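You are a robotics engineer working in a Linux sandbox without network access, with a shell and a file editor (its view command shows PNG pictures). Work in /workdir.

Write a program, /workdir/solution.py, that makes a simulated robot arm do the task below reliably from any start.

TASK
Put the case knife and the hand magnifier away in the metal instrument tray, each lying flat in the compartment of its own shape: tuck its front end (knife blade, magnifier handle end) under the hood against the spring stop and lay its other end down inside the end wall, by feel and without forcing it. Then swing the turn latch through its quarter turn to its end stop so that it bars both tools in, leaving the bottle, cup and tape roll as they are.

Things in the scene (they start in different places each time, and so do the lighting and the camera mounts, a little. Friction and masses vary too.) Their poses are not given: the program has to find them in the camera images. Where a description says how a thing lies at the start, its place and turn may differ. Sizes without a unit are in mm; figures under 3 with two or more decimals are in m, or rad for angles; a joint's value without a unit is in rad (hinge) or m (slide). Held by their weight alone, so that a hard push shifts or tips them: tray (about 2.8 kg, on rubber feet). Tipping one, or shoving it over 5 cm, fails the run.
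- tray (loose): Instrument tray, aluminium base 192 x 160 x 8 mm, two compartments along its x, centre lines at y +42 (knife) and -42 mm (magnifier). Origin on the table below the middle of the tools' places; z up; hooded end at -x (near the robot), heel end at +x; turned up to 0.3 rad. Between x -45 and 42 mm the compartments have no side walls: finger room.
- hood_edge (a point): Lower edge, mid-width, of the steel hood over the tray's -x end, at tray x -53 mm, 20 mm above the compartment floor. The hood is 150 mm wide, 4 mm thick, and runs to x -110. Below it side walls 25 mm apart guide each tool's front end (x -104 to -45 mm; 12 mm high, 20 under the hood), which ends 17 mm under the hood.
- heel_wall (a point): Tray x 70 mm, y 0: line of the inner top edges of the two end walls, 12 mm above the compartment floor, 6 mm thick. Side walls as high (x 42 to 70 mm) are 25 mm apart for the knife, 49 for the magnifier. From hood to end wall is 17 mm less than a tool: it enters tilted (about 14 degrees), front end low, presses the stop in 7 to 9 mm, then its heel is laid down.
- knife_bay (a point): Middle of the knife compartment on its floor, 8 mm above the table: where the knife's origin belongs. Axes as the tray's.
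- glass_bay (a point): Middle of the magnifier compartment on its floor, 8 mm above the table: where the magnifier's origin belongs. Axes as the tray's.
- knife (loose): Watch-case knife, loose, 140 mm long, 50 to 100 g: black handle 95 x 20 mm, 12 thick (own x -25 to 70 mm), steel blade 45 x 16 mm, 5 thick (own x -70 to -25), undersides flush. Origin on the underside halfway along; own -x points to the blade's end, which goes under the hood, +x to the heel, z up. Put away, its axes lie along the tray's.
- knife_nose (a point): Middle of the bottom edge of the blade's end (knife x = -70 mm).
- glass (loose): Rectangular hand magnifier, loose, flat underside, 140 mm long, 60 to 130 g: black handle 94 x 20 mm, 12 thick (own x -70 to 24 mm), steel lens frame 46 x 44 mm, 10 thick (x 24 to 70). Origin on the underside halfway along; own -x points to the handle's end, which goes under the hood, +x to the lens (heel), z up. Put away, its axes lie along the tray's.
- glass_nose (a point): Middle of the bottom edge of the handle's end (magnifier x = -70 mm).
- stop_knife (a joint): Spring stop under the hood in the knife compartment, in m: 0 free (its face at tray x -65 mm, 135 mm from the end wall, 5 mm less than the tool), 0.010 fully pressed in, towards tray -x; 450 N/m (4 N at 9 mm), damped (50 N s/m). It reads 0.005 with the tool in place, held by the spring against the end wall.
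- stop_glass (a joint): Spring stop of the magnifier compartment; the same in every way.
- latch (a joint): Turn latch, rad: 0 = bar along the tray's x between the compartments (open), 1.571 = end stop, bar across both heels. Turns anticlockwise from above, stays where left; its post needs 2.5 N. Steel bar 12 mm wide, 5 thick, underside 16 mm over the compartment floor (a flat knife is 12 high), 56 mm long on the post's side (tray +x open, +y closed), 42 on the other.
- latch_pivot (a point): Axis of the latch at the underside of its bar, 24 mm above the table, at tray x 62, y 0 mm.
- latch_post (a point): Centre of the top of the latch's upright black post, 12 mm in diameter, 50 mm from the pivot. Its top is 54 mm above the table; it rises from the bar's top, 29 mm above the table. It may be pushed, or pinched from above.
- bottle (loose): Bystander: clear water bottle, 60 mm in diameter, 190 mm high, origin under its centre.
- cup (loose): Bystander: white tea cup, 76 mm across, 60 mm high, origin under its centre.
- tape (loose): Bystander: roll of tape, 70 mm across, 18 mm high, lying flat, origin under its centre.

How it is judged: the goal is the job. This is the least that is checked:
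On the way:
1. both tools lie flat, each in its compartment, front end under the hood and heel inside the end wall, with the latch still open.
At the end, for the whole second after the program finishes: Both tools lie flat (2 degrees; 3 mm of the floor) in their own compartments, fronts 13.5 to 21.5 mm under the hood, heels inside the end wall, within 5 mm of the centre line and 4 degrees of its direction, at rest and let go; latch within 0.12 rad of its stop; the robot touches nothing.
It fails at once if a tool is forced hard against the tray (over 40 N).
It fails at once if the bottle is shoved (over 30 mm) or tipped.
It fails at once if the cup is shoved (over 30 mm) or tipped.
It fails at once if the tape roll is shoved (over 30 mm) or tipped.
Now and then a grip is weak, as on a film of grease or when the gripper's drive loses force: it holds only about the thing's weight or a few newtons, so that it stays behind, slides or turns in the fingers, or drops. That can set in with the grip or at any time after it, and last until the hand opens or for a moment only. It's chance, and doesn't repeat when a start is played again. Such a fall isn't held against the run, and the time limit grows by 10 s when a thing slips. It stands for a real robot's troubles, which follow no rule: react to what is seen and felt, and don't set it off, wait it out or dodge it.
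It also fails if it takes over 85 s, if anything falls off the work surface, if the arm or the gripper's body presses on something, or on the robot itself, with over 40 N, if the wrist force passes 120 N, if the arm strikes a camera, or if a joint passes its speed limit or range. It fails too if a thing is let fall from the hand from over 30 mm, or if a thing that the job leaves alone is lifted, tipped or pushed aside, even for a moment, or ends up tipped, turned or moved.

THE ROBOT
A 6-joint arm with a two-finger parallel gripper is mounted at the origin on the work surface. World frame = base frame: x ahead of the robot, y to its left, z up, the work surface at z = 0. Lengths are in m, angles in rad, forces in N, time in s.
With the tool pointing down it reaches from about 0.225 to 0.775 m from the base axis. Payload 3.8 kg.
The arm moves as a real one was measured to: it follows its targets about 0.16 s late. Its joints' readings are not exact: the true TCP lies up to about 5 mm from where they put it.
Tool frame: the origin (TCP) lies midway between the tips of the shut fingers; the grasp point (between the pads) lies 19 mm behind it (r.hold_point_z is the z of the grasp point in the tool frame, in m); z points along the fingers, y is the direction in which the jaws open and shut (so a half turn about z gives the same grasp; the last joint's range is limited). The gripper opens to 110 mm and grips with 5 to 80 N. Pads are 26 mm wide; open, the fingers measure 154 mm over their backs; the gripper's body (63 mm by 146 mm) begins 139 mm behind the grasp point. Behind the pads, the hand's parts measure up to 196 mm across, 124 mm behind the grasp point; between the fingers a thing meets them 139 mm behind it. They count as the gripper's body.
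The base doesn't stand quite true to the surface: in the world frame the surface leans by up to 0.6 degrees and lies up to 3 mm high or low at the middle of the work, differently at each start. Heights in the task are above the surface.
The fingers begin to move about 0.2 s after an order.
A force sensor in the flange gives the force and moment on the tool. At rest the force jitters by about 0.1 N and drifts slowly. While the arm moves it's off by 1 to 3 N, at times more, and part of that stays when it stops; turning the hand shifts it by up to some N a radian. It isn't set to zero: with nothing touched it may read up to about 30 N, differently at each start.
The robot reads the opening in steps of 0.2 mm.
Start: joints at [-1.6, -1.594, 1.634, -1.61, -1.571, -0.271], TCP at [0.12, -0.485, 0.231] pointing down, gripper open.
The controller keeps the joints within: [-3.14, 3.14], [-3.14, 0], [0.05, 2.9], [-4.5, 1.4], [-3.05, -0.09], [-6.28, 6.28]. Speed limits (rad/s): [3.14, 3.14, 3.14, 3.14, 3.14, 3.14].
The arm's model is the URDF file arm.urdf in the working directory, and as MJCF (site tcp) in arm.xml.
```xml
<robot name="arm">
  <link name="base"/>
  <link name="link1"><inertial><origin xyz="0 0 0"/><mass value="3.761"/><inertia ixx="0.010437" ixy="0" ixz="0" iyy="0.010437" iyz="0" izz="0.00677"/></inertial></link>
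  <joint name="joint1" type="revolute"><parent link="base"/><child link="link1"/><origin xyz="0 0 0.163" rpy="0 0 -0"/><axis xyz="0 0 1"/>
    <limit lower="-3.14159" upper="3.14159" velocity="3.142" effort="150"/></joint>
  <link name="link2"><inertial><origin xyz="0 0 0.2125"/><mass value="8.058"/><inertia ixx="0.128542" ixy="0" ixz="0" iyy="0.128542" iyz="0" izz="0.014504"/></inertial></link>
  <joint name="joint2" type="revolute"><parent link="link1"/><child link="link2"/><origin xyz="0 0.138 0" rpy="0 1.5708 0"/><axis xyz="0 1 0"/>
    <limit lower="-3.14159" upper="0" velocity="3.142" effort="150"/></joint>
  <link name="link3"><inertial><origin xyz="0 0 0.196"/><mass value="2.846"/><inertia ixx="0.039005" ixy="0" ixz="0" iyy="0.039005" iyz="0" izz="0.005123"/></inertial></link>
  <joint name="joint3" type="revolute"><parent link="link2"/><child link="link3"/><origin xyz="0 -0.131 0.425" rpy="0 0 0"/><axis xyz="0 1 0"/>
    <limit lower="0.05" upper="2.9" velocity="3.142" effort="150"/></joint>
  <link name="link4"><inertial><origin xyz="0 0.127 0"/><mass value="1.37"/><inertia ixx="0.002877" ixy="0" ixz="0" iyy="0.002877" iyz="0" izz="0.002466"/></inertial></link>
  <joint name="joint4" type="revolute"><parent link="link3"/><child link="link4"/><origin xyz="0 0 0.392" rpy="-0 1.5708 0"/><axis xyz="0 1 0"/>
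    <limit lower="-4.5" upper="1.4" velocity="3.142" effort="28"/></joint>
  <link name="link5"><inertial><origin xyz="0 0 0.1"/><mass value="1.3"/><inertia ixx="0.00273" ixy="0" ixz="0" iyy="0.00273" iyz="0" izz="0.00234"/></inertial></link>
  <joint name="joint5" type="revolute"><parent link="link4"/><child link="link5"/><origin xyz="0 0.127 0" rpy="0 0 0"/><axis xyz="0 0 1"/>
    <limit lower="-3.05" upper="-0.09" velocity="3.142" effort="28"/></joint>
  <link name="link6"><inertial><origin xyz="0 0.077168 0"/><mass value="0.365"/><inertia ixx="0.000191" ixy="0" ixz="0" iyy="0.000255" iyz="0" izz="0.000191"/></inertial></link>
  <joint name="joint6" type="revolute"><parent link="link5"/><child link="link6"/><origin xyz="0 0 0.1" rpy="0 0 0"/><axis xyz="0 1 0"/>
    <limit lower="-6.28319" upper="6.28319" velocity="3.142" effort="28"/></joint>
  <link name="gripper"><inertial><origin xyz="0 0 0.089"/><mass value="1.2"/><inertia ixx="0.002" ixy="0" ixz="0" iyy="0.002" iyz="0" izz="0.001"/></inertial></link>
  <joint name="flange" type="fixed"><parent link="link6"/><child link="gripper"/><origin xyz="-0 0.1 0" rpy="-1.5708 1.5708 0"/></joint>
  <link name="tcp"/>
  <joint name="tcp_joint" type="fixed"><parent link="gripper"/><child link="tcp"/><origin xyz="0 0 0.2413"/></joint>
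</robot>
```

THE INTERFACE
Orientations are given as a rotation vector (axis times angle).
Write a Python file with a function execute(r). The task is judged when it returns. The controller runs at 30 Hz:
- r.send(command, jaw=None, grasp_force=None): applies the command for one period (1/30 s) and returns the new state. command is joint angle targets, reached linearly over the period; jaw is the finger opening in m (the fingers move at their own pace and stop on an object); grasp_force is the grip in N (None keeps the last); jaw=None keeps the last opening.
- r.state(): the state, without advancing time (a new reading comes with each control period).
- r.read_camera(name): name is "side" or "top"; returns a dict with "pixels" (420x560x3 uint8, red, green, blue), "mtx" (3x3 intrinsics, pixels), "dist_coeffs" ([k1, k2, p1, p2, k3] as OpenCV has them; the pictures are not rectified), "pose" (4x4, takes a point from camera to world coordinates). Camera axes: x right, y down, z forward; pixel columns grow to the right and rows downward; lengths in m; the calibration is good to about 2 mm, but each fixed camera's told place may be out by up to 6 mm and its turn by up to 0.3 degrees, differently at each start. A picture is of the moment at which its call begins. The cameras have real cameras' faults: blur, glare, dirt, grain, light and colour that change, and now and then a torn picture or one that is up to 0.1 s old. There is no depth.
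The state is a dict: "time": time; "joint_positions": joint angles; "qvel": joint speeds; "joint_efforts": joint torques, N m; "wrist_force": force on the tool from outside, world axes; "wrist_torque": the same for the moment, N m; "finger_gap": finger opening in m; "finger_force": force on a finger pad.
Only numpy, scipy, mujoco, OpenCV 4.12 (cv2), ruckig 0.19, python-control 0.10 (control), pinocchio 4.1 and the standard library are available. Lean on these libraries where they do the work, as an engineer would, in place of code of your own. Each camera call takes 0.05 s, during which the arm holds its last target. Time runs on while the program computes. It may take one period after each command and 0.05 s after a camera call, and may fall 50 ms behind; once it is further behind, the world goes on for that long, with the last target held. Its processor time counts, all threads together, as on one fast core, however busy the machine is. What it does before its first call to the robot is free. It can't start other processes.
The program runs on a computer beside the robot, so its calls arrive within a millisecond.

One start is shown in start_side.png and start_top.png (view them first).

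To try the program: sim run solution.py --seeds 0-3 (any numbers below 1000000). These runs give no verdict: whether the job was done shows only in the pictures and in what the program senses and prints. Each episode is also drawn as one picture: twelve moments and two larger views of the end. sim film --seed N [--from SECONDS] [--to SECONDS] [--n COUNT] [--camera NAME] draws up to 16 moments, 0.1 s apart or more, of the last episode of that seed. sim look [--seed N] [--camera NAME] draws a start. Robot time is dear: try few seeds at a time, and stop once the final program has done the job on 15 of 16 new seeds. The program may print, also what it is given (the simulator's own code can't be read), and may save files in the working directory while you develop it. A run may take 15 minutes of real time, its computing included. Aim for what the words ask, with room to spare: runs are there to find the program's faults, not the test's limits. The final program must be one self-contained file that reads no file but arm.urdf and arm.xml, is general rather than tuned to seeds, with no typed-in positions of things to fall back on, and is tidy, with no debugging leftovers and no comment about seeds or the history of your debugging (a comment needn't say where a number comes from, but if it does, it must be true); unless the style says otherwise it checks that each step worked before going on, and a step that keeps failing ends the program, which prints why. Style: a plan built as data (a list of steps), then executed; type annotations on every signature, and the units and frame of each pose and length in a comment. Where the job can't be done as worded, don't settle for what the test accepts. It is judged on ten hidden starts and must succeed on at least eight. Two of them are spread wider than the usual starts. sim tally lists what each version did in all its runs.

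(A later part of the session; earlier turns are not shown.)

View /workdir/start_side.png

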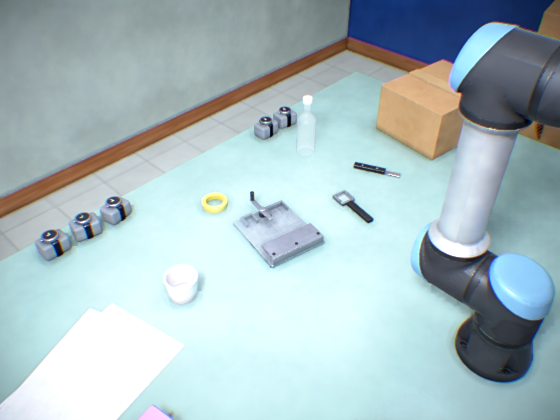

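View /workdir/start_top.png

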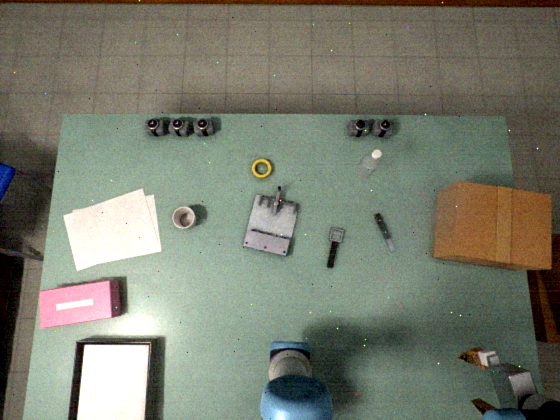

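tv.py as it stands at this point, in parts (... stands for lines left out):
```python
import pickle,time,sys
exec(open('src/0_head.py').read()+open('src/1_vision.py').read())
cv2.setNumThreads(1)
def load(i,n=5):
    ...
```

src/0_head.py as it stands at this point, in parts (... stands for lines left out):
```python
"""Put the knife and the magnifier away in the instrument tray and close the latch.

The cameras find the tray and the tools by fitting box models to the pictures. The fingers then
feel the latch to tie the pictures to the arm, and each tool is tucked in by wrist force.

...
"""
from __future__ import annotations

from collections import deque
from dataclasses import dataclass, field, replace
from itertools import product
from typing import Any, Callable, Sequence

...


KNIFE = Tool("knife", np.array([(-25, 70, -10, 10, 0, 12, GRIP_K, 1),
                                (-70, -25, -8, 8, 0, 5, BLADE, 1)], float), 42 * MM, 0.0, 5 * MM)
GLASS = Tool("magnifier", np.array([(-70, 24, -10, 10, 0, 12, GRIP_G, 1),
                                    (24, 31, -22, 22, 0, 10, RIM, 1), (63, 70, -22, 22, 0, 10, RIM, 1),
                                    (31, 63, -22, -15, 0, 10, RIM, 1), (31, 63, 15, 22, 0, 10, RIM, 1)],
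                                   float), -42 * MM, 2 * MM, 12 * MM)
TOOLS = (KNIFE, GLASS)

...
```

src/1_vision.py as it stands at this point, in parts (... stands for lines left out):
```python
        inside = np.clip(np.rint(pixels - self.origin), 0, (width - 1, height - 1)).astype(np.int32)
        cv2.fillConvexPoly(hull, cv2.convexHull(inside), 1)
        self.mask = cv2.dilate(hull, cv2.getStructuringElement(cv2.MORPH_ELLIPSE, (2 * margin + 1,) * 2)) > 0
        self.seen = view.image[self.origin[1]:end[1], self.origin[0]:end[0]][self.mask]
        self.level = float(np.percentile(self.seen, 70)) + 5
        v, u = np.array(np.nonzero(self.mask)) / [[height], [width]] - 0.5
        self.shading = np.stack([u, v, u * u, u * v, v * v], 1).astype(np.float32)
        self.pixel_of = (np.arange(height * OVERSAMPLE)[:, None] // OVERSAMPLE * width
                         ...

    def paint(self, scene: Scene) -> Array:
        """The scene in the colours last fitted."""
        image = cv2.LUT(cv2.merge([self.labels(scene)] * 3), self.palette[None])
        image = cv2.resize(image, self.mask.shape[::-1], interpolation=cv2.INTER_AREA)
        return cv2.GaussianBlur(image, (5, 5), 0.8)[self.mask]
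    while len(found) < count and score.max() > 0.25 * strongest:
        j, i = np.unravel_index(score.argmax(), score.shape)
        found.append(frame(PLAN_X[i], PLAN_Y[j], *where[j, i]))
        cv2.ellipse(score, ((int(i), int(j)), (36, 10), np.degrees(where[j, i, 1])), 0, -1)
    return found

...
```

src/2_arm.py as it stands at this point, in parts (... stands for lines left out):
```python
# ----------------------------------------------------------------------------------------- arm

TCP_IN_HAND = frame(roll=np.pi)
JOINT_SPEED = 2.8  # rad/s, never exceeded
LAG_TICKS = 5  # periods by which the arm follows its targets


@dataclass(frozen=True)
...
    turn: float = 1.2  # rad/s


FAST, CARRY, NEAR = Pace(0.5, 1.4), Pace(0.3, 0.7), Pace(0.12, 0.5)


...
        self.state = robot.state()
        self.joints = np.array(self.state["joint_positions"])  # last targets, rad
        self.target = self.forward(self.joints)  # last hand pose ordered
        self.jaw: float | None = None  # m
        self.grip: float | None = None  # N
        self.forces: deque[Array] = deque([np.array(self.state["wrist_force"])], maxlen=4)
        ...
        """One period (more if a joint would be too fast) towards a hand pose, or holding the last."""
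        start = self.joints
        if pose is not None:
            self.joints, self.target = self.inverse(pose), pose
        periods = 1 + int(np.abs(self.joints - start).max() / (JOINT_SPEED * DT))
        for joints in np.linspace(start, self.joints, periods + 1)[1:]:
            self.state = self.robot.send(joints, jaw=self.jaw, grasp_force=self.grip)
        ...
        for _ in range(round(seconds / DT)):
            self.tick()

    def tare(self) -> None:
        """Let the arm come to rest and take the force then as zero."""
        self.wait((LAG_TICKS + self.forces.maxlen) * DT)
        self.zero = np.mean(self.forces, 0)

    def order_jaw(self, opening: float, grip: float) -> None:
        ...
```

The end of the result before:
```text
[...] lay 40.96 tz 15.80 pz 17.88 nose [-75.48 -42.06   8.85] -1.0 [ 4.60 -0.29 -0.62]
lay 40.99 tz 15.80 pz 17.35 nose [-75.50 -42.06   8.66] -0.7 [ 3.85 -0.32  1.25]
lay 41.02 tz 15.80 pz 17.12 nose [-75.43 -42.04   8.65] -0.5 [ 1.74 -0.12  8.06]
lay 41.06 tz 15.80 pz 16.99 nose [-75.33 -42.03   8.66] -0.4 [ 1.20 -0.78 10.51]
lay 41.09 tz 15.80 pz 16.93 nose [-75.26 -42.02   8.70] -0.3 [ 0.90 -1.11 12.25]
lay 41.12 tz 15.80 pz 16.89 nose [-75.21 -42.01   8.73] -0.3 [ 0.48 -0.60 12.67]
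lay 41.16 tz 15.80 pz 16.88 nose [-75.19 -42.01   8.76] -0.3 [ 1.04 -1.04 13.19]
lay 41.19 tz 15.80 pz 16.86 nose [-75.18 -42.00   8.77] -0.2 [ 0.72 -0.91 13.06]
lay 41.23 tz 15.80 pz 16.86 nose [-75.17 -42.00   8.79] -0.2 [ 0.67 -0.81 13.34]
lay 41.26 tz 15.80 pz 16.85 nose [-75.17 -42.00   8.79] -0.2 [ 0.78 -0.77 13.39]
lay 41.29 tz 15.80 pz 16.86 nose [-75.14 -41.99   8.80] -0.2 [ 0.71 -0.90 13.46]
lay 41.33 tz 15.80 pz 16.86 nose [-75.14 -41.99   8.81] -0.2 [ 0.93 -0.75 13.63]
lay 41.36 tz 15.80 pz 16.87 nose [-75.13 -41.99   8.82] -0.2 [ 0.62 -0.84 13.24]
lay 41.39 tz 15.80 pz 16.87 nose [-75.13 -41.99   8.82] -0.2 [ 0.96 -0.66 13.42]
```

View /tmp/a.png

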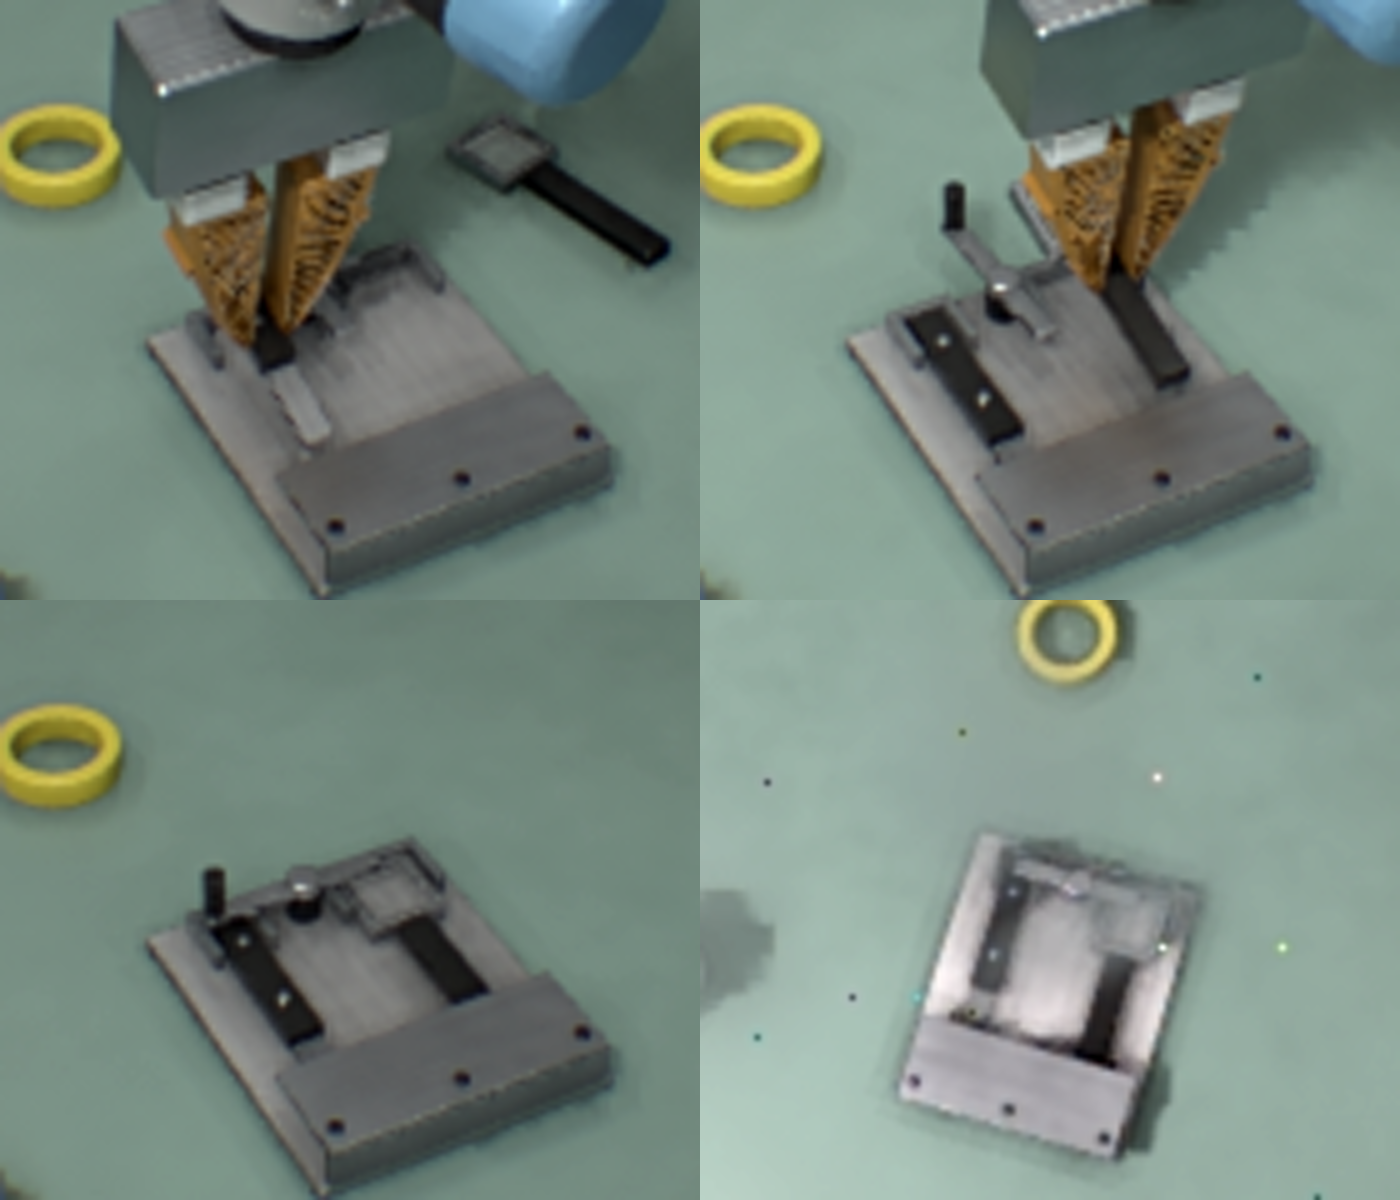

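```bash
cd /workdir; python3 - <<'E'
s=open('src/0_head.py').read()
s=s.replace("42 * MM, 0.0, 5 * MM)","42 * MM, 6 * MM, 5 * MM)").replace("-42 * MM, 2 * MM, 12 * MM)","-42 * MM, 8 * MM, 12 * MM)")
s=s.replace("from itertools import product","from functools import partial\nfrom itertools import product")
open('src/0_head.py','w').write(s)
s=open('src/1_vision.py').read()
s=s.replace("((int(i), int(j)), (36, 10), np.degrees(where[j, i, 1]))","((int(i), int(j)), (52, 12), np.degrees(where[j, i, 1]))")
s=s.replace("        self.seen = view.image[self.origin[1]:end[1], self.origin[0]:end[0]][self.mask]\n        self.level = float(np.percentile(self.seen, 70)) + 5\n",
"""        colour = view.image[self.origin[1]:end[1], self.origin[0]:end[0]][self.mask]
        self.seen = 2 * colour - colour.mean(1, keepdims=True)  # hue counts double: shadows lack it
        self.level = float(np.percentile(colour, 70)) + 5
""")
s=s.replace('''cv2.merge([self.labels(scene)] * 3)''','''cv2.merge([self.labels(scene)] * 3)''')
s+='''
def find_latch(views: Sequence[View], tray: Array, others: Scene) -> float:
    """Angle of the latch, rad."""
    angles = np.linspace(-0.1, LATCH_SHUT + 0.1, 19)
    swept = np.array([corners(*tray_scene(tray, angle)[1]) for angle in angles])
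    patches = [Patch(view, swept, 3) for view in views]
    rough = min(angles, key=lambda a: sum(patch.explain(tray_scene(tray, a) + others) for patch in patches))
    return float(fit(patches, lambda p: tray_scene(tray, p[0]) + others, [rough], [0.03], 3)[0])


def looks_seated(view: View, tool: Tool, tray: Array, latch: float) -> bool:
    """Whether a black handle lies where the tool's belongs. A raised heel shows as a shift."""
    bay, others = tray @ tool.bay, tray_scene(tray, latch)
    patch = Patch(view, corners(tool.boxes, bay), 6)
    x, y, yaw = fit([patch], lambda p: [*others, (tool.boxes, bay @ frame(*p[:2], 0, p[2]))],
                    np.zeros(3), [MM, MM, 0.02], 6)
    shade = patch.palette[int(1 + 3 * tool.boxes[0, 6])].mean() / patch.level
    print("  seated?", tool.name, np.round([x/MM, y/MM, yaw, shade], 3)) #DBG
    return bool(abs(x) < 4 * MM and abs(y) < 4.5 * MM and abs(yaw) < 0.06 and shade < 0.6)

'''
open('src/1_vision.py','w').write(s)
s=open('src/2_arm.py').read()
s=s.replace("LAG_TICKS =","ARM_STIFFNESS = 8e3  # N/m: how far a force pushes the joints' readings off their targets\nCONTACT_STIFFNESS = 14e3  # N/m: of the fingers against something hard\nLAG_TICKS =")
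s=s.replace("FAST, CARRY, NEAR = Pace(0.5, 1.4), Pace(0.3, 0.7), Pace(0.12, 0.5)",
"FAST, CARRY, NEAR = Pace(0.5, 1.4), Pace(0.25, 0.7), Pace(0.06, 0.4)\nFEEL = Pace(0.014, 0.3, 0.2)")
s=s.replace('''    def tare(self) -> None:
        """Let the arm come to rest and take the force then as zero."""
        self.wait((LAG_TICKS + self.forces.maxlen) * DT)
''','''    def tare(self, settle: float = 0.3) -> None:
        """Give the arm `settle` (s) to come to rest and take the force then as zero."""
        self.wait(settle)
''').replace("LAG_TICKS = 5  # periods by which the arm follows its targets\n","")
s+='''    def touch_down(self, depth: float, limit: float = 3.5) -> Array | None:
        """Sink by up to `depth` (m) until a force of `limit` (N); returns the hand pose at first touch."""
        self.tare()
        if not self.move(frame(z=-depth) @ self.target, pace=FEEL, until=lambda: self.force[2] > limit):
            return None
        touch = frame(z=self.pose[2, 3] + self.force[2] / CONTACT_STIFFNESS - self.target[2, 3]) @ self.target
        self.tick(frame(z=TIP_CLEARANCE) @ touch)
        return touch

    def centre_on(self, width: float) -> Array | None:
        """Pinch a fixed thing about `width` (m) across lightly and yield until both fingers press alike.

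        Returns the hand pose then, or None if there is no such thing between the fingers.
        """
        opening, balanced = self.gap, 0
        self.tare(0.2)
        self.move_jaw(0, LIGHT_GRIP)
        for _ in range(60):
            across = self.target[:3, 1]
            push = across @ self.force
            balanced = balanced + 1 if abs(push) < 1.5 else 0
            if balanced == 3:
                break
            self.tick(self.target @ frame(y=0.5 * (across @ (self.pose - self.target)[:3, 3] + push / CONTACT_STIFFNESS)))
        centred = self.pose if balanced == 3 and abs(self.gap - width) < 6 * MM else None
        print("  pinch gap", self.gap) #DBG
        self.order_jaw(opening, LIGHT_GRIP)
        self.wait(0.3)
        return centred

'''
s=s.replace("JOINT_SPEED =","LIGHT_GRIP, FIRM_GRIP = 5.0, 25.0  # N\nTIP_CLEARANCE = 1.5 * MM  # of the fingertips over what they have touched\nJOINT_SPEED =")
open('src/2_arm.py','w').write(s)
E
cat > src/3_job.py <<'E'

# --------------------------------------------------------------------------------------- steps

CAMERA_TRUST = {"top": 0.6, "side": 0.4}  # weights for the tray's pose
WIDE_JAW, NARROW_JAW = 40 * MM, 30 * MM  # openings on the table and among the tray's walls
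TRAVEL_Z = 85 * MM  # of the empty fingers, tray frame: over the latch post and the cup
LOW_CARRY_Z, HIGH_CARRY_Z = 38 * MM, 75 * MM  # of a tool's underside, tray frame: over the hood, over the cup
BESIDE_TRAY_Y = -135 * MM  # tray frame
ENTRY_X = -37 * MM  # tray frame: where a nose is lowered, short of the guide walls
ENTRY_TILT = np.radians(12)
NOSE_HOVER = 1.5 * MM  # over the floor while sliding in
PRESS_DEPTH = 8 * MM  # of the spring stop
PRESS_SPEED = 12 * MM  # m/s
STOP_DAMPING = 50.0  # N s/m
BLOCKED_FORCE = 7.0  # N: more than the spring stop gives
BUMP_FORCE = 11.0  # N: more than the sensor errs by while a tool is carried


@dataclass
class Job:
    """The robot and what it knows. Poses are in the world as the arm's joints measure it."""
    arm: Arm
    park: Array  # hand pose from which the arm hides nothing
    tray: Array = field(default_factory=frame)
    latch: float = 0.0  # rad
    camera_shift: dict[str, Array] = field(default_factory=dict)  # m, world: added to the told place
    tools: dict[Tool, Array] = field(default_factory=dict)  # last known poses
    homes: dict[Tool, Array] = field(default_factory=dict)  # free places on the table
    seated: set[Tool] = field(default_factory=set)
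    held: Tool | None = None
    hold: Array = field(default_factory=frame)  # the hand in the held tool's frame
    tray_felt: bool = False

    def look(self, camera: str, count: int) -> View:
        """The median of some pictures, which drops grain and tears."""
        shots = [self.arm.robot.read_camera(camera) for _ in range(count)]
        PICS.append((TAG[0],camera,shots,self.tray,dict(self.camera_shift))) #DBG
        return View(np.median([shot["pixels"] for shot in shots], 0).astype(np.float32),
                    np.array(shots[0]["mtx"]), np.array(shots[0]["dist_coeffs"]),
                    frame(*self.camera_shift.get(camera, ())) @ np.array(shots[0]["pose"]))

    def shift_scene(self, shift: ArrayLike) -> None:
        """Move all that the cameras have told by `shift` (m, tray axes)."""
        world = self.tray[:3, :3] @ shift
        self.tray = frame(*world) @ self.tray
        self.camera_shift = {name: old + world for name, old in self.camera_shift.items()}
        self.tools = {tool: frame(*world) @ pose for tool, pose in self.tools.items()}

    def tool_scene(self, but: Tool | None = None) -> Scene:
        return [(tool.boxes, pose) for tool, pose in self.tools.items() if tool is not but]

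    def tilted(self, x: float, y: float, z: float, tilt: float) -> Array:
        """Hand pose that puts the held tool's nose at x, y, z (m, frame of its bay), heel up by `tilt` (rad)."""
        return self.tray @ self.held.bay @ frame(x, y, z, pitch=-tilt) @ frame(HALF_LENGTH) @ self.hold

    def nose(self, hand: Array) -> Array:
        """The held tool's nose (m, frame of its bay) at a hand pose."""
        return between(self.tray @ self.held.bay, hand @ np.linalg.inv(self.hold) @ frame(-HALF_LENGTH))[:3, 3]

    def level_at(self, pose: Array, z: float) -> Array:
        """A level hand pose over `pose`, at height z (m, tray frame)."""
        x, y, _, yaw, _, _ = coordinates(pose)
        return frame(x, y, self.tray[2, 3] + z, yaw)

    def travel(self, goal: Array) -> None:
        """Take the empty hand up, across and down to a hand pose."""
        arm = self.arm
        rise = max(self.tray[2, 3] + TRAVEL_Z - arm.target[2, 3], 0)
        over = frame(z=max(self.tray[2, 3] + TRAVEL_Z - goal[2, 3], 0)) @ goal
        arm.move(frame(z=rise) @ arm.target, over, goal, pace=FAST, blend=12 * MM)

    def has_tool(self) -> bool:
        """Whether the finger gap is that of a gripped handle; the fingers flex by some mm."""
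        return HANDLE_WIDTH - 8 * MM < self.arm.gap < HANDLE_WIDTH + 3 * MM

    def carry(self, *poses: Array, pace: Pace, limit: float = BUMP_FORCE) -> None:
        """Move with a tool in hand; stops if it is lost or meets a force of `limit` (N)."""
        arm = self.arm
        recent: deque[Array] = deque([arm.force], maxlen=12)

        def bumped() -> bool:
            recent.append(arm.force)
            return bool(np.linalg.norm(recent[-1] - recent[0]) > limit)

        if arm.move(*poses, pace=pace, until=lambda: bumped() or not self.has_tool(), blend=8 * MM):
            if not self.has_tool():
                arm.brake()
                raise StepFailed("the tool slipped out of the fingers")
            arm.tick(arm.pose)
            raise StepFailed("the tool met something on the way")


def require(condition: bool, complaint: str) -> None:
    if not condition:
        raise StepFailed(complaint)


def find_things(job: Job) -> None:
    """First look: find the tray, make the cameras agree on it, and find the tools on the table."""
    job.camera_shift = {}
    views = {name: job.look(name, 5) for name in CAMERA_TRUST}
    rough = search_tray(list(views.values()))
    seen = {name: tray_from_screws(view, rough) for name, view in views.items()}
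    weights = np.array([CAMERA_TRUST[name] * (contrast > 0.45) for name, (_, contrast) in seen.items()])
    require(weights.any(), "the tray is not to be seen")
    tray = frame(*np.average([coordinates(pose) for pose, _ in seen.values()], 0, weights))
    shifts = {name: (apply(tray, SCREWS[1]) - apply(pose, SCREWS[1])) * (weight > 0)
              for (name, (pose, _)), weight in zip(seen.items(), weights)}
    aligned = [replace(view, pose=frame(*shifts[name]) @ view.pose) for name, view in views.items()]
    job.tools = find_tools(aligned, tray_scene(tray), TOOLS, anywhere=False)
    job.tray, job.camera_shift = tray, shifts
    print("  tray", np.round(coordinates(tray)[[0,1,3]],3), [np.round(c,2) for _,c in seen.values()], [np.round(coordinates(p)[:4],3) for p in job.tools.values()]) #DBG


def feel_tray(job: Job) -> None:
    """Correct the scene by touch: z on the tray's floor, y on the latch's pivot, x on its post."""
    arm = job.arm
    arm.order_jaw(WIDE_JAW, LIGHT_GRIP)
    job.travel(job.tray @ frame(-12 * MM, 0, FLOOR_Z + 13 * MM))
    floor = arm.touch_down(26 * MM)
    require(floor is not None, "the tray's floor was not felt")
    job.shift_scene([0, 0, between(job.tray, floor)[2, 3] - FLOOR_Z])

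    pivot = job.tray @ PIVOT @ frame(z=1 * MM)
    arm.move(frame(z=pivot[2, 3] - arm.target[2, 3]) @ arm.target, pivot, pace=CARRY, blend=4 * MM)
    centred = arm.centre_on(14 * MM)
    require(centred is not None, "the latch's pivot was not felt")
    job.shift_scene([0, between(pivot, centred)[1, 3], 0])
    print("  dz dy", floor[2,3]-FLOOR_Z, between(pivot, centred)[1, 3]) #DBG

    post = job.tray @ PIVOT @ frame(POST_RADIUS, 0, 14 * MM, np.pi / 2)
    arm.move(frame(z=40 * MM) @ arm.target, frame(z=26 * MM) @ post, post, pace=replace(FAST, turn=2.4), blend=5 * MM)
    centred = arm.centre_on(POST_WIDTH)
    require(centred is not None, "the latch's post was not felt")
    job.shift_scene([-between(post, centred)[1, 3], 0, 0])
    print("  dx", -between(post, centred)[1, 3]) #DBG
    job.homes = {tool: job.level_at(pose, 0) for tool, pose in job.tools.items()}
    job.tray_felt = True


def grip(job: Job, tool: Tool, hold: Array) -> None:
    """Close the fingers on a tool; `hold` is the hand in its frame."""
    job.arm.move_jaw(0, FIRM_GRIP)
    require(job.has_tool(), f"the fingers closed to {job.arm.gap / MM:.0f} mm, not on the handle")
    job.held, job.hold = tool, hold


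def release(job: Job) -> None:
    job.tools[job.held] = job.arm.target @ np.linalg.inv(job.hold)
    job.held = None
    require(job.arm.move_jaw(NARROW_JAW, FIRM_GRIP) > NARROW_JAW - 4 * MM, "the fingers did not open")


def pick_from_table(job: Job, tool: Tool) -> None:
    """Feel for the table astride the handle, so that the tool's underside is known, and grip."""
    arm = job.arm
    above = job.level_at(job.tools[tool] @ frame(tool.grip_x), 11 * MM)
    arm.order_jaw(WIDE_JAW, LIGHT_GRIP)
    if np.linalg.norm((above - arm.target)[:3, 3]) > 20 * MM:
        job.travel(frame(z=14 * MM) @ above)
    require(not arm.move(above, pace=NEAR, until=lambda: arm.state["finger_force"] > 2), "a finger came down on something")
    table = arm.touch_down(22 * MM)
    require(table is not None, "the table was not felt")
    print("  table", table[2,3]-job.tray[2,3]) #DBG
    arm.wait(0.1)
    grip(job, tool, frame(tool.grip_x, 0, TIP_CLEARANCE))


def finger_floor(scene: Scene, hand: Array) -> float:
    """World height (m) of the highest thing under the open fingers at a hand pose."""
    sides = np.r_[-27:-12:3, 15:30:3]
    tips = apply(hand, np.stack(np.meshgrid(np.arange(-15, 16, 3), sides, [0]), -1).reshape(-1, 3) * MM)
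    highest = -np.inf
    for boxes, pose in scene:
        local = apply(np.linalg.inv(pose), tips)[:, None] / MM
        under = np.all((boxes[:, [0, 2]] <= local[..., :2]) & (local[..., :2] <= boxes[:, [1, 3]]), -1)
        tops = tips[:, None, 2] + (boxes[:, 5] - local[..., 2]) * MM
        highest = max(highest, tops[under].max(initial=-np.inf))
    return highest


def pick_from_tray(job: Job, tool: Tool) -> None:
    """Grip a tool that lies on the tray or on the other tool, at a place where the fingers have room."""
    arm, pose = job.arm, job.tools[tool]
    scene = tray_scene(job.tray, job.latch) + job.tool_scene(but=tool)
    options = []  # (cost, hand in the tool's frame)
    for x in np.arange(tool.boxes[0, 0] + 10, tool.boxes[0, 1] - 9, 4) * MM:
        hand = pose @ frame(x, 0, TIP_CLEARANCE)
        raised = max(finger_floor(scene, hand) + TIP_CLEARANCE - hand[2, 3], 0)
        options.append((10 * raised + abs(x - tool.grip_x), frame(x, 0, TIP_CLEARANCE + raised)))
    hand = pose @ min(options, key=lambda option: option[0])[1]
    arm.order_jaw(NARROW_JAW + 2 * MM, LIGHT_GRIP)
    job.travel(frame(z=16 * MM) @ hand)
    arm.touch_down(16 * MM)
    arm.wait(0.2)
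    hold = between(pose, arm.target)
    require(hold[2, 3] < HANDLE_HEIGHT - 2 * MM, "there is no room for the fingers beside the tool")
    grip(job, tool, hold)


def lift(job: Job, z: float) -> list[Array]:
    """Hand poses that draw the held tool out from under the hood, if it is there, and up to z (m, tray frame)."""
    hand = job.arm.target
    ends = apply(between(job.tray, hand @ np.linalg.inv(job.hold)), [(-HALF_LENGTH, 0, 0), (HALF_LENGTH, 0, 0)])
    x, y, height = ends[ends[:, 0].argmin()]
    poses = []
    if -110 * MM < x < ENTRY_X - 6 * MM and abs(y) < 80 * MM and height < WALL_TOP_Z:
        poses.append(frame(z=2 * MM) @ hand)
        hand = frame(*job.tray[:3, 0] * (ENTRY_X - x)) @ poses[-1]
        poses.append(hand)
    return [*poses, frame(z=max(z - ends[:, 2].min(), 0)) @ hand]


def return_to_table(job: Job) -> None:
    """Lay the held tool on the table, which also levels it if it has turned in the fingers."""
    arm, home = job.arm, job.homes[job.held]
    *withdrawal, raised = lift(job, HIGH_CARRY_Z - 12 * MM)
    for pose in withdrawal:
        job.carry(pose, pace=replace(NEAR, speed=0.03))
    resting = home @ frame(job.hold[0, 3], 0, TIP_CLEARANCE)
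    job.carry(raised, frame(z=raised[2, 3] - resting[2, 3]) @ resting, frame(z=35 * MM) @ resting, pace=CARRY)
    job.carry(frame(z=12 * MM) @ resting, pace=NEAR, limit=2 * BUMP_FORCE)
    require(arm.touch_down(24 * MM, limit=8.0) is not None, "the table was not felt")
    release(job)


def carry_to_bay(job: Job, tool: Tool) -> None:
    """Bring the tool low over the table to its bay and lower it tilted, nose short of the guide walls."""
    start_y = between(job.tray, job.arm.target)[1, 3]
    z = LOW_CARRY_Z if start_y < BESIDE_TRAY_Y else HIGH_CARRY_Z
    raised = frame(z=z) @ job.arm.target
    beside = job.tilted(ENTRY_X - 8 * MM, max(start_y, BESIDE_TRAY_Y) - tool.bay_y, z - FLOOR_Z, 0)
    job.carry(raised, beside, job.tilted(ENTRY_X - 4 * MM, 0, z - FLOOR_Z, ENTRY_TILT), pace=CARRY)
    job.carry(job.tilted(ENTRY_X, 0, 9 * MM, ENTRY_TILT), pace=NEAR, limit=6.0)
    job.carry(job.tilted(ENTRY_X, 0, NOSE_HOVER, ENTRY_TILT), pace=FEEL, limit=5.0)


def raise_heel(job: Job) -> None:
    """Tilt a tool that was gripped with its nose already in the guide, and ease it off the stop."""
    x, y, _ = job.nose(job.arm.target)
    job.carry(job.tilted(max(x, STOP_FACE_X) + 10 * MM, y, NOSE_HOVER, ENTRY_TILT), pace=Pace(0.02, 0.3, 0.2))


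def slide_in(job: Job, face_x: float) -> bool:
    """Slide the nose along the guide, yielding to its walls, until the stop is pressed in.

    face_x (m, tray frame) is where the nose meets the stop. False if something blocks it sooner.
    """
    arm = job.arm
    arm.tare()
    nose, zeroed = job.nose(arm.target), False
    pressed_force = SPRING_RATE * PRESS_DEPTH + STOP_DAMPING * PRESS_SPEED
    while True:
        require(job.has_tool(), "the tool slipped out of the fingers")
        force = job.tray[:3, :3].T @ (np.mean(list(arm.forces)[-3:], 0) - arm.zero)
        rubbing = np.sign(force[1:]) * np.maximum(np.abs(force[1:]) - 1.0, 0)
        depth = face_x - job.nose(arm.pose)[0]
        if not zeroed and depth > -7 * MM and abs(force[0]) < 1.5:
            arm.zero, zeroed = arm.zero + force[0] * job.tray[:3, 0], True
            continue
        blocked = job.tray[:3, 0] @ arm.force > BLOCKED_FORCE
        pressed = depth > PRESS_DEPTH - 3 * MM and force[0] - 0.4 * np.abs(rubbing).sum() > pressed_force
        if blocked or pressed or depth > PRESS_DEPTH + 12 * MM:
            print("  slide", blocked, pressed, np.round(depth/MM,1), np.round(force,1), np.round(nose/MM,1)) #DBG
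            nose[0] = face_x - depth + (2 * MM if blocked else -force[0] / ARM_STIFFNESS)
            arm.tick(job.tilted(*nose, ENTRY_TILT))
            return bool(depth > 3 * MM)
        nose += np.r_[-PRESS_SPEED * DT, 0.04 * MM * rubbing]
        arm.tick(job.tilted(*nose, ENTRY_TILT))


def press_stop(job: Job, tool: Tool) -> None:
    """Tuck the nose under the hood and press the stop in, trying to either side if it is blocked."""
    face_x = STOP_FACE_X + tool.nose_height * np.sin(ENTRY_TILT)
    for side in (3 * MM, -3 * MM, None):
        if slide_in(job, face_x):
            return
        require(side is not None, "the nose does not go into the guide")
        x, y, z = job.nose(job.arm.target)
        job.carry(job.tilted(max(x, ENTRY_X - 4 * MM), y, z, ENTRY_TILT),
                  pace=NEAR, limit=2 * BUMP_FORCE)
        job.carry(job.tilted(max(x, ENTRY_X - 4 * MM), side, NOSE_HOVER, ENTRY_TILT), pace=NEAR)


def lay_down(job: Job, tool: Tool) -> None:
    """Lower the heel about the nose's top edge, so that the stop stays pressed, and let go."""
    arm = job.arm
    x, y, z = job.nose(arm.target)
    x -= tool.nose_height * np.sin(ENTRY_TILT)

    def resting() -> bool:
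        return bool(arm.force[2] > 4.0)

    landed = (arm.move(job.tilted(x, y, z + 1 * MM, 0), pace=Pace(0.02, 0.1, 0.25), until=resting)
              or arm.move(job.tilted(x, y, -3 * MM, 0), pace=replace(FEEL, speed=0.006), until=resting))
    heel_lift = -coordinates(between(job.tray, arm.pose))[4]
    print("  lay", landed, np.degrees(heel_lift), job.nose(arm.pose)/MM) #DBG
    arm.tick(frame(z=0.5 * MM) @ arm.pose)
    release(job)
    require(landed and heel_lift < np.radians(3.5), "the heel did not come down inside the end wall")


def step_back_and_look(job: Job) -> View:
    """Raise the hand clear of the side camera's sight of the tray, and take its picture."""
    raised = frame(z=job.tray[2, 3] + 70 * MM - job.arm.target[2, 3]) @ job.arm.target
    job.arm.move(raised, job.level_at(frame(*job.tray[:3, :3] @ [20 * MM, -30 * MM, 0]) @ raised, 115 * MM),
                 pace=FAST, blend=12 * MM)
    job.arm.wait(0.15)
    return job.look("side", 3)


def confirm_seated(job: Job, tool: Tool) -> None:
    require(looks_seated(step_back_and_look(job), tool, job.tray, job.latch), "it does not lie in its compartment")
    job.tools[tool] = job.tray @ tool.bay
    job.seated.add(tool)


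def turn_latch(job: Job, goal: float) -> None:
    """Push the post along its arc to the end stop at `goal` (rad), loosely caged between the fingers."""
    arm, way = job.arm, np.sign(goal - LATCH_SHUT / 2)
    slack = (NARROW_JAW - POST_WIDTH) / 2 / POST_RADIUS  # rad by which the post trails the hand

    def hand_at(angle: float) -> Array:
        return job.tray @ PIVOT @ frame(yaw=angle) @ frame(POST_RADIUS, 0, 13 * MM)

    def swing(start: float, end: float, rate: float, limit: float) -> tuple[float, bool]:
        for angle in np.linspace(start, end, 2 + int(abs(end - start) / (rate * DT))):
            arm.tick(hand_at(angle))
            if -way * arm.target[:3, 1] @ arm.force > limit:
                return angle, True
        return end, False

    arm.order_jaw(NARROW_JAW, FIRM_GRIP)
    job.travel(hand_at(job.latch))
    arm.tare(0.2)
    angle, stopped = swing(job.latch, goal + way * (slack - 0.15), 0.8, 12.0)
    if not stopped:
        arm.tare()
        angle, stopped = swing(angle, goal + way * (slack + 0.2), 0.16, 4.0)
    job.latch = coordinates(between(job.tray, arm.pose))[3] - way * slack
    print("  latch", stopped, job.latch) #DBG
    arm.move(hand_at(angle - way * slack), pace=NEAR)
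    require(stopped and abs(job.latch - goal) < 0.15, f"the latch's end stop was not felt (at {job.latch:.2f} rad)")
    job.latch = goal


def confirm_shut(job: Job) -> None:
    view = step_back_and_look(job)
    job.latch = find_latch([view], job.tray, job.tool_scene())
    print("  latch seen", job.latch) #DBG
    require(job.latch > LATCH_SHUT - 0.1, f"the latch is seen at {job.latch:.2f} rad")
    for tool in TOOLS:
        require(looks_seated(view, tool, job.tray, job.latch), f"the {tool.name} has left its compartment")


def survey(job: Job) -> None:
    """After a mishap: empty the hand, take the arm out of sight and see where everything is now."""
    arm = job.arm
    if job.held is not None and job.has_tool():
        return_to_table(job)
    job.held = None
    arm.move_jaw(NARROW_JAW, LIGHT_GRIP)
    x, y, z = arm.target[:3, 3]
    arm.move(frame(z=max(job.park[2, 3] - 0.1 - z, 0)) @ arm.target, job.park, pace=FAST, blend=40 * MM)
    arm.wait(0.15)
    views = [job.look(name, 3) for name in CAMERA_TRUST]
    side = views[-1]
    job.latch = find_latch(views, job.tray, [])
    job.seated = {tool for tool in TOOLS if looks_seated(side, tool, job.tray, job.latch)}
    job.tools.update({tool: job.tray @ tool.bay for tool in job.seated})
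    others = tray_scene(job.tray, job.latch) + [(tool.boxes, job.tools[tool]) for tool in job.seated]
    loose = [tool for tool in TOOLS if tool not in job.seated]
    if loose:
        job.tools.update(find_tools(views, others, loose, anywhere=True))
    print("  survey", job.latch, [(t.name,np.round(coordinates(between(job.tray,job.tools[t])),3)) for t in loose]) #DBG


# ---------------------------------------------------------------------------------------- plan

MAX_FAILURES = 3  # of any one step


@dataclass(frozen=True)
class Step:
    name: str
    run: Callable[[Job], None]


def is_perched(job: Job, tool: Tool) -> bool:
    """Whether the tool lies with its nose in its guide and its heel on the end wall."""
    x, y, z, yaw, pitch, _ = coordinates(between(job.tray @ tool.bay, job.tools[tool]))
    return bool(-2 * MM < x < 22 * MM and abs(y) < 6 * MM and z < 12 * MM and abs(yaw) < 0.1 and pitch < 0.03)


def pick_perched(job: Job, tool: Tool) -> None:
    """Grip a tool that rests on the floor and the end wall, which fix its height and tilt."""
    x, y, _, yaw, _, _ = coordinates(between(job.tray @ tool.bay, job.tools[tool]))
    tilt = np.arctan2(WALL_TOP_Z - FLOOR_Z, 2 * HALF_LENGTH - x)
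    job.tools[tool] = job.tray @ tool.bay @ frame(x, y, HALF_LENGTH * np.sin(tilt), yaw, -tilt)
    pick_from_tray(job, tool)


def is_on_table(job: Job, tool: Tool) -> bool:
    """Whether the tool lies flat with room for the fingers down to the table."""
    pose = job.tools[tool]
    scene = tray_scene(job.tray, job.latch) + job.tool_scene(but=tool)
    x, y, _ = apply(between(job.tray, pose), np.outer(np.linspace(-1, 1, 15), [HALF_LENGTH, 0, 0])).T
    on_tray = np.any((-114 * MM < x) & (x < 82 * MM) & (np.abs(y) < 86 * MM))
    return not on_tray and abs(coordinates(pose)[4]) < 0.12 and finger_floor(scene, pose @ frame(tool.grip_x)) == -np.inf


def stow_steps(job: Job, tool: Tool) -> list[Step]:
    """The steps that take a tool from where it lies into its compartment."""
    fetch = [Step(f"pick up the {tool.name}", partial(pick_from_table, tool=tool)),
             Step(f"carry the {tool.name} to its compartment", partial(carry_to_bay, tool=tool))]
    if job.tray_felt and is_perched(job, tool):
        fetch = [Step(f"grip the {tool.name} anew", partial(pick_perched, tool=tool)),
                 Step(f"raise the {tool.name}'s heel", raise_heel)]
    elif job.tray_felt and not is_on_table(job, tool):
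        fetch = [Step(f"take the {tool.name} from where it fell", partial(pick_from_tray, tool=tool)),
                 Step(f"lay the {tool.name} on the table", return_to_table), *fetch]
    return [*fetch,
            Step(f"press the {tool.name} against its stop", partial(press_stop, tool=tool)),
            Step(f"lay the {tool.name} down", partial(lay_down, tool=tool)),
            Step(f"check the {tool.name}", partial(confirm_seated, tool=tool))]


def make_plan(job: Job) -> list[Step]:
    """All that is left to do, given what is known."""
    plan = []
    if not job.tray_felt:
        plan += [Step("find the tray and the tools", find_things), Step("feel the tray", feel_tray)]
    loose = [tool for tool in TOOLS if tool not in job.seated]
    if job.tray_felt:
        loose.sort(key=partial(is_on_table, job))
    if loose and job.latch > 0.3:
        plan.append(Step("open the latch", partial(turn_latch, goal=0.0)))
    for tool in loose:
        plan += stow_steps(job, tool)
    return [*plan, Step("shut the latch", partial(turn_latch, goal=LATCH_SHUT)), Step("check the tray", confirm_shut)]


def execute(r: Any) -> None:
    """Run the plan; when a step fails, look again and plan anew from what is seen."""
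    cv2.setNumThreads(1)
    arm = Arm(r)
    job = Job(arm, park=frame(*arm.target[:3, 3], yaw=0.5))
    failures: Counter[str] = Counter()
    plan = make_plan(job)
    while plan:
        step = plan.pop(0)
        TAG[0]=step.name; print(f"{r.state()['time']:.1f} {step.name}") #DBG
        try:
            step.run(job)
        except StepFailed as reason:
            print(f"Could not {step.name}: {reason}.")
            failures[step.name] += 1
            if failures[step.name] == MAX_FAILURES:
                print(f"Giving up: this step has failed {MAX_FAILURES} times.")
                return
            plan = [Step("look again", survey)]
        else:
            if step.run is survey:
                plan = make_plan(job)
    print("Both tools are put away and the latch is shut.")
E
python3 - <<'E'
s=open('/workdir/src/0_head.py').read()
s=s.replace("import deque","import Counter, deque");open('/workdir/src/0_head.py','w').write(s)
s=open('/workdir/src/2_arm.py').read()
s=s.replace('''    def touch_down(''','''    def brake(self) -> None:
        """Run out smoothly from a move that was cut short."""
        step = self.last_step
        for share in (0.8, 0.6, 0.4, 0.2):
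            self.tick(frame(*share * step) @ self.target)

    def touch_down(''')
s=s.replace("            self.joints, self.target = self.inverse(pose), pose\n","            self.joints, self.target, self.last_step = self.inverse(pose), pose, (pose - self.target)[:3, 3]\n")
s=s.replace("        self.jaw: float","        self.last_step = np.zeros(3)  # m, world: from the pose ordered before that\n        self.jaw: float")
open('/workdir/src/2_arm.py','w').write(s)
s=open('/workdir/src/3_job.py').read()
s=s.replace('''    arm.wait(0.15)
    views = [job.look(name, 3)''','''    arm.wait(0.15)
    if not job.tray_felt:
        return
    views = [job.look(name, 3)''').replace("    x, y, z = arm.target[:3, 3]\n    arm.move(frame(z=max(job.park[2, 3] - 0.1 - z, 0))","    arm.move(frame(z=max(job.park[2, 3] - 0.1 - arm.target[2, 3], 0))")
open('/workdir/src/3_job.py','w').write(s)
E
cat > dbg_tail.py <<'E'
_execute=execute
def execute(r):
    import pickle
    try: _execute(r)
    finally:
        k=int(abs(PICS[0][2][0]['pose'][0][3])*1e7)%100000; print('id',k,'end %.1f'%r.state()['time'])
        pickle.dump(LOG,open(f'data/log{k}.pkl','wb')); pickle.dump(PICS,open(f'data/pic{k}.pkl','wb'))
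E
cat > mk.sh <<'E'
cd /workdir
cat src/0_head.py dbg_head.py src/1_vision.py src/2_arm.py src/3_job.py $1 dbg_tail.py > t.py
cat src/0_head.py src/1_vision.py src/2_arm.py src/3_job.py | grep -v '#DBG' > solution.py
E
sh mk.sh; OMP_NUM_THREADS=1 python3 tv.py | grep '^\[' ; sim run t.py --seeds 0-1
```

```text
[(240, 0, 'k'), (245, 0, 'k'), (289, 0, 'm'), (233, 0, 'm'), (257, 1, 'k'), (226, 1, 'k'), (224, 1, 'm'), (225, 1, 'm'), (36, 2, 'k'), (25, 2, 'k'), (21, 2, 'm'), (23, 2, 'm'), (33, 3, 'k'), (49, 3, 'k'), (44, 3, 'm'), (37, 3, 'm')]
[(268, 0, 'k'), (241, 0, 'k'), (243, 0, 'm'), (242, 0, 'm'), (213, 1, 'k'), (217, 1, 'k'), (274, 1, 'm'), (210, 1, 'm'), (13, 2, 'k'), (9, 2, 'k'), (9, 2, 'm'), (8, 2, 'm'), (109, 3, 'k'), (74, 3, 'k'), (76, 3, 'm'), (59, 3, 'm')]
[(242, 0, 'k'), (225, 0, 'k'), (226, 0, 'm'), (225, 0, 'm'), (242, 1, 'k'), (245, 1, 'k'), (281, 1, 'm'), (230, 1, 'm'), (62, 2, 'k'), (71, 2, 'k'), (66, 2, 'm'), (54, 2, 'm'), (105, 3, 'k'), (69, 3, 'k'), (51, 3, 'm'), (51, 3, 'm')]
[(284, 0, 'k'), (268, 0, 'k'), (266, 0, 'm'), (257, 0, 'm'), (266, 1, 'k'), (274, 1, 'k'), (314, 1, 'm'), (259, 1, 'm'), (56, 2, 'k'), (46, 2, 'k'), (31, 2, 'm'), (20, 2, 'm'), (57, 3, 'k'), (64, 3, 'k'), (55, 3, 'm'), (51, 3, 'm')]
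[(270, 0, 'k'), (280, 0, 'k'), (332, 0, 'm'), (265, 0, 'm'), (283, 1, 'k'), (241, 1, 'k'), (239, 1, 'm'), (242, 1, 'm'), (27, 2, 'k'), (35, 2, 'k'), (52, 2, 'm'), (25, 2, 'm'), (50, 3, 'k'), (39, 3, 'k'), (39, 3, 'm'), (46, 3, 'm')]
[(186, 0, 'k'), (186, 0, 'k'), (235, 0, 'm'), (174, 0, 'm'), (230, 1, 'k'), (187, 1, 'k'), (187, 1, 'm'), (184, 1, 'm'), (24, 2, 'k'), (19, 2, 'k'), (18, 2, 'm'), (26, 2, 'm'), (116, 3, 'k'), (105, 3, 'k'), (107, 3, 'm'), (103, 3, 'm')]
[(269, 0, 'k'), (241, 0, 'k'), (241, 0, 'm'), (237, 0, 'm'), (281, 1, 'k'), (290, 1, 'k'), (308, 1, 'm'), (282, 1, 'm'), (68, 2, 'k'), (67, 2, 'k'), (64, 2, 'm'), (62, 2, 'm'), (96, 3, 'k'), (70, 3, 'k'), (74, 3, 'm'), (76, 3, 'm')]
[(230, 0, 'k'), (233, 0, 'k'), (269, 0, 'm'), (223, 0, 'm'), (234, 1, 'k'), (210, 1, 'k'), (209, 1, 'm'), (208, 1, 'm'), (47, 2, 'k'), (34, 2, 'k'), (34, 2, 'm'), (35, 2, 'm'), (63, 3, 'k'), (57, 3, 'k'), (63, 3, 'm'), (56, 3, 'm')]
[(237, 0, 'k'), (245, 0, 'k'), (277, 0, 'm'), (233, 0, 'm'), (231, 1, 'k'), (209, 1, 'k'), (210, 1, 'm'), (207, 1, 'm'), (88, 2, 'k'), (94, 2, 'k'), (87, 2, 'm'), (91, 2, 'm'), (66, 3, 'k'), (45, 3, 'k'), (40, 3, 'm'), (38, 3, 'm')]
[(211, 0, 'k'), (187, 0, 'k'), (185, 0, 'm'), (185, 0, 'm'), (156, 1, 'k'), (152, 1, 'k'), (190, 1, 'm'), (154, 1, 'm'), (36, 2, 'k'), (35, 2, 'k'), (36, 2, 'm'), (39, 2, 'm'), (23, 3, 'k'), (27, 3, 'k'), (30, 3, 'm'), (28, 3, 'm')]
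[(268, 0, 'k'), (234, 0, 'k'), (233, 0, 'm'), (233, 0, 'm'), (233, 1, 'k'), (238, 1, 'k'), (308, 1, 'm'), (226, 1, 'm'), (65, 2, 'k'), (63, 2, 'k'), (64, 2, 'm'), (65, 2, 'm'), (1, 3, 'k'), (-2, 3, 'k'), (-1, 3, 'm'), (3, 3, 'm')]
[(146, 0, 'k'), (152, 0, 'k'), (158, 0, 'm'), (144, 0, 'm'), (131, 1, 'k'), (125, 1, 'k'), (126, 1, 'm'), (123, 1, 'm'), (41, 2, 'k'), (42, 2, 'k'), (45, 2, 'm'), (42, 2, 'm'), (3, 3, 'k'), (10, 3, 'k'), (9, 3, 'm'), (4, 3, 'm')]
seed 0: ran (47.07 s, 0.55 s of it while the program computed)
  peaks (forces smoothed over 0.04 s; joint_speed as a share of its limit): {'wrist_N': 11.67, 'joint_speed': 0.75}
  printed:
    0.0 find the tray and the tools
    [(242, 0, 'k'), (244, 0, 'k'), (286, 0, 'm'), (234, 0, 'm'), (257, 1, 'k'), (226, 1, 'k'), (225, 1, 'm'), (226, 1, 'm'), (37, 2, 'k'), (22, 2, 'k'), (19, 2, 'm'), (23, 2, 'm'), (36, 3, 'k'), (43, 3, 'k'), (50, 3, 'm'), (40, 3, 'm')]
      tray [ 0.514  0.093 -0.297] [np.float64(0.77), np.float64(0.91)] [array([ 0.569, -0.314, -0.011,  0.135]), array([ 0.549, -0.096, -0.007, -0.035])]
    1.0 feel the tray
      pinch gap 0.015399
      dz dy 0.00567788502706928 0.0008017083837729144
      pinch gap 0.009734999999999999
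      dx 0.0020663847020123693
    9.7 pick up the knife
      table -0.0017766316551355251
    14.0 carry the knife to its compartment
    18.1 press the knife against its stop
      slide False True 8.6 [ 4.5  0.5 -0.1] [-75.   -0.    1.5]
    21.6 lay the knife down
      lay True 0.10098446604119844 [-7.34259283e+01 -2.38590890e-02  9.32598665e-02]
    24.3 check the knife
      seated? knife [-1.941  2.163 -0.01   0.301]
    25.4 pick up the magnifier
      table -0.0010852219124982704
    29.1 carry the magnifier to its compartment
    31.9 press the magnifier against its stop
      slide False True 6.2 [ 4.5 -0.3 -0.8] [-71.   -0.    1.5]
    35.1 lay the magnifier down
      lay True 0.09632029726781802 [-7.10419351e+01 -2.18406377e-02 -5.17263370e-01]
    37.9 check the magnifier
      seated? magnifier [-2.995  3.366 -0.004  0.248]
    39.0 shut the latch
      latch True 1.6297759786207935
    44.7 check the tray
      latch seen 1.5687043036948907
      seated? knife [-0.323  1.912 -0.025  0.281]
      seated? magnifier [-3.25   3.251 -0.012  0.25 ]
    Both tools are put away and the latch is shut.
    id 85235 end 45.7
seed 1: ran (37.42 s, 1.93 s of it while the program computed)
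  peaks (forces smoothed over 0.04 s; joint_speed as a share of its limit): {'wrist_N': 13.04, 'joint_speed': 0.85}
  printed:
    0.0 find the tray and the tools
    [(266, 0, 'k'), (240, 0, 'k'), (242, 0, 'm'), (241, 0, 'm'), (216, 1, 'k'), (219, 1, 'k'), (278, 1, 'm'), (212, 1, 'm'), (10, 2, 'k'), (7, 2, 'k'), (7, 2, 'm'), (10, 2, 'm'), (111, 3, 'k'), (77, 3, 'k'), (80, 3, 'm'), (64, 3, 'm')]
      tray [0.543 0.13  0.269] [np.float64(0.74), np.float64(0.81)] [array([ 0.418, -0.309, -0.002,  0.033]), array([ 0.533, -0.113, -0.003,  0.251])]
    1.0 feel the tray
      pinch gap 0.015399
      dz dy 0.0031401232662590026 -0.0010956274133502378
      pinch gap 0.009734999999999999
      dx 0.001270524110743687
    9.7 pick up the knife
      table 0.0007188885257178174
    14.4 carry the knife to its compartment
    18.7 press the knife against its stop
      slide False True 13.1 [ 4.2  0.3 -0. ] [-79.4  -0.    1.5]
    22.6 lay the knife down
      lay True 0.0811757167948377 [-7.80880650e+01 -4.07864271e-02 -1.72747143e-01]
    25.3 check the knife
      seated? knife [-6.119  5.401 -0.011  0.354]
    Could not check the knife: it does not lie in its compartment.
    26.4 look again
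      seated? knife [-6.012e+00  5.226e+00 -6.000e-03  2.920e-01]
      seated? magnifier [ 2.997 -1.324 -0.005  0.896]
    [(214, 0, 'k'), (218, 0, 'k'), (275, 0, 'm'), (211, 0, 'm'), (167, 1, 'k'), (163, 1, 'k'), (154, 1, 'm'), (156, 1, 'm'), (16, 2, 'k'), (9, 2, 'k'), (9, 2, 'm'), (8, 2, 'm'), (93, 3, 'k'), (109, 3, 'k'), (115, 3, 'm'), (101, 3, 'm')]
      survey 0.22303192759480225 [('knife', array([-0.005,  0.045,  0.005, -0.003, -0.001,  0.   ])), ('magnifier', array([-0.074, -0.232, -0.003, -0.012, -0.009,  0.   ]))]
    30.3 take the knife from where it fell
    34.7 lay the knife on the table
    Could not lay the knife on the table: the tool met something on the way.
    35.2 look again
    Could not look again: the tool met something on the way.
    35.4 look again
    Could not look again: the tool met something on the way.
    35.9 look again
    Could not look again: the tool met something on the way.
    Giving up: this step has failed 3 times.
    id 7960 end 36.1
seed 0 drawn, picture: /workdir/pics/film_17_0.png
seed 1 drawn, picture: /workdir/pics/film_17_1.png
2 run
```

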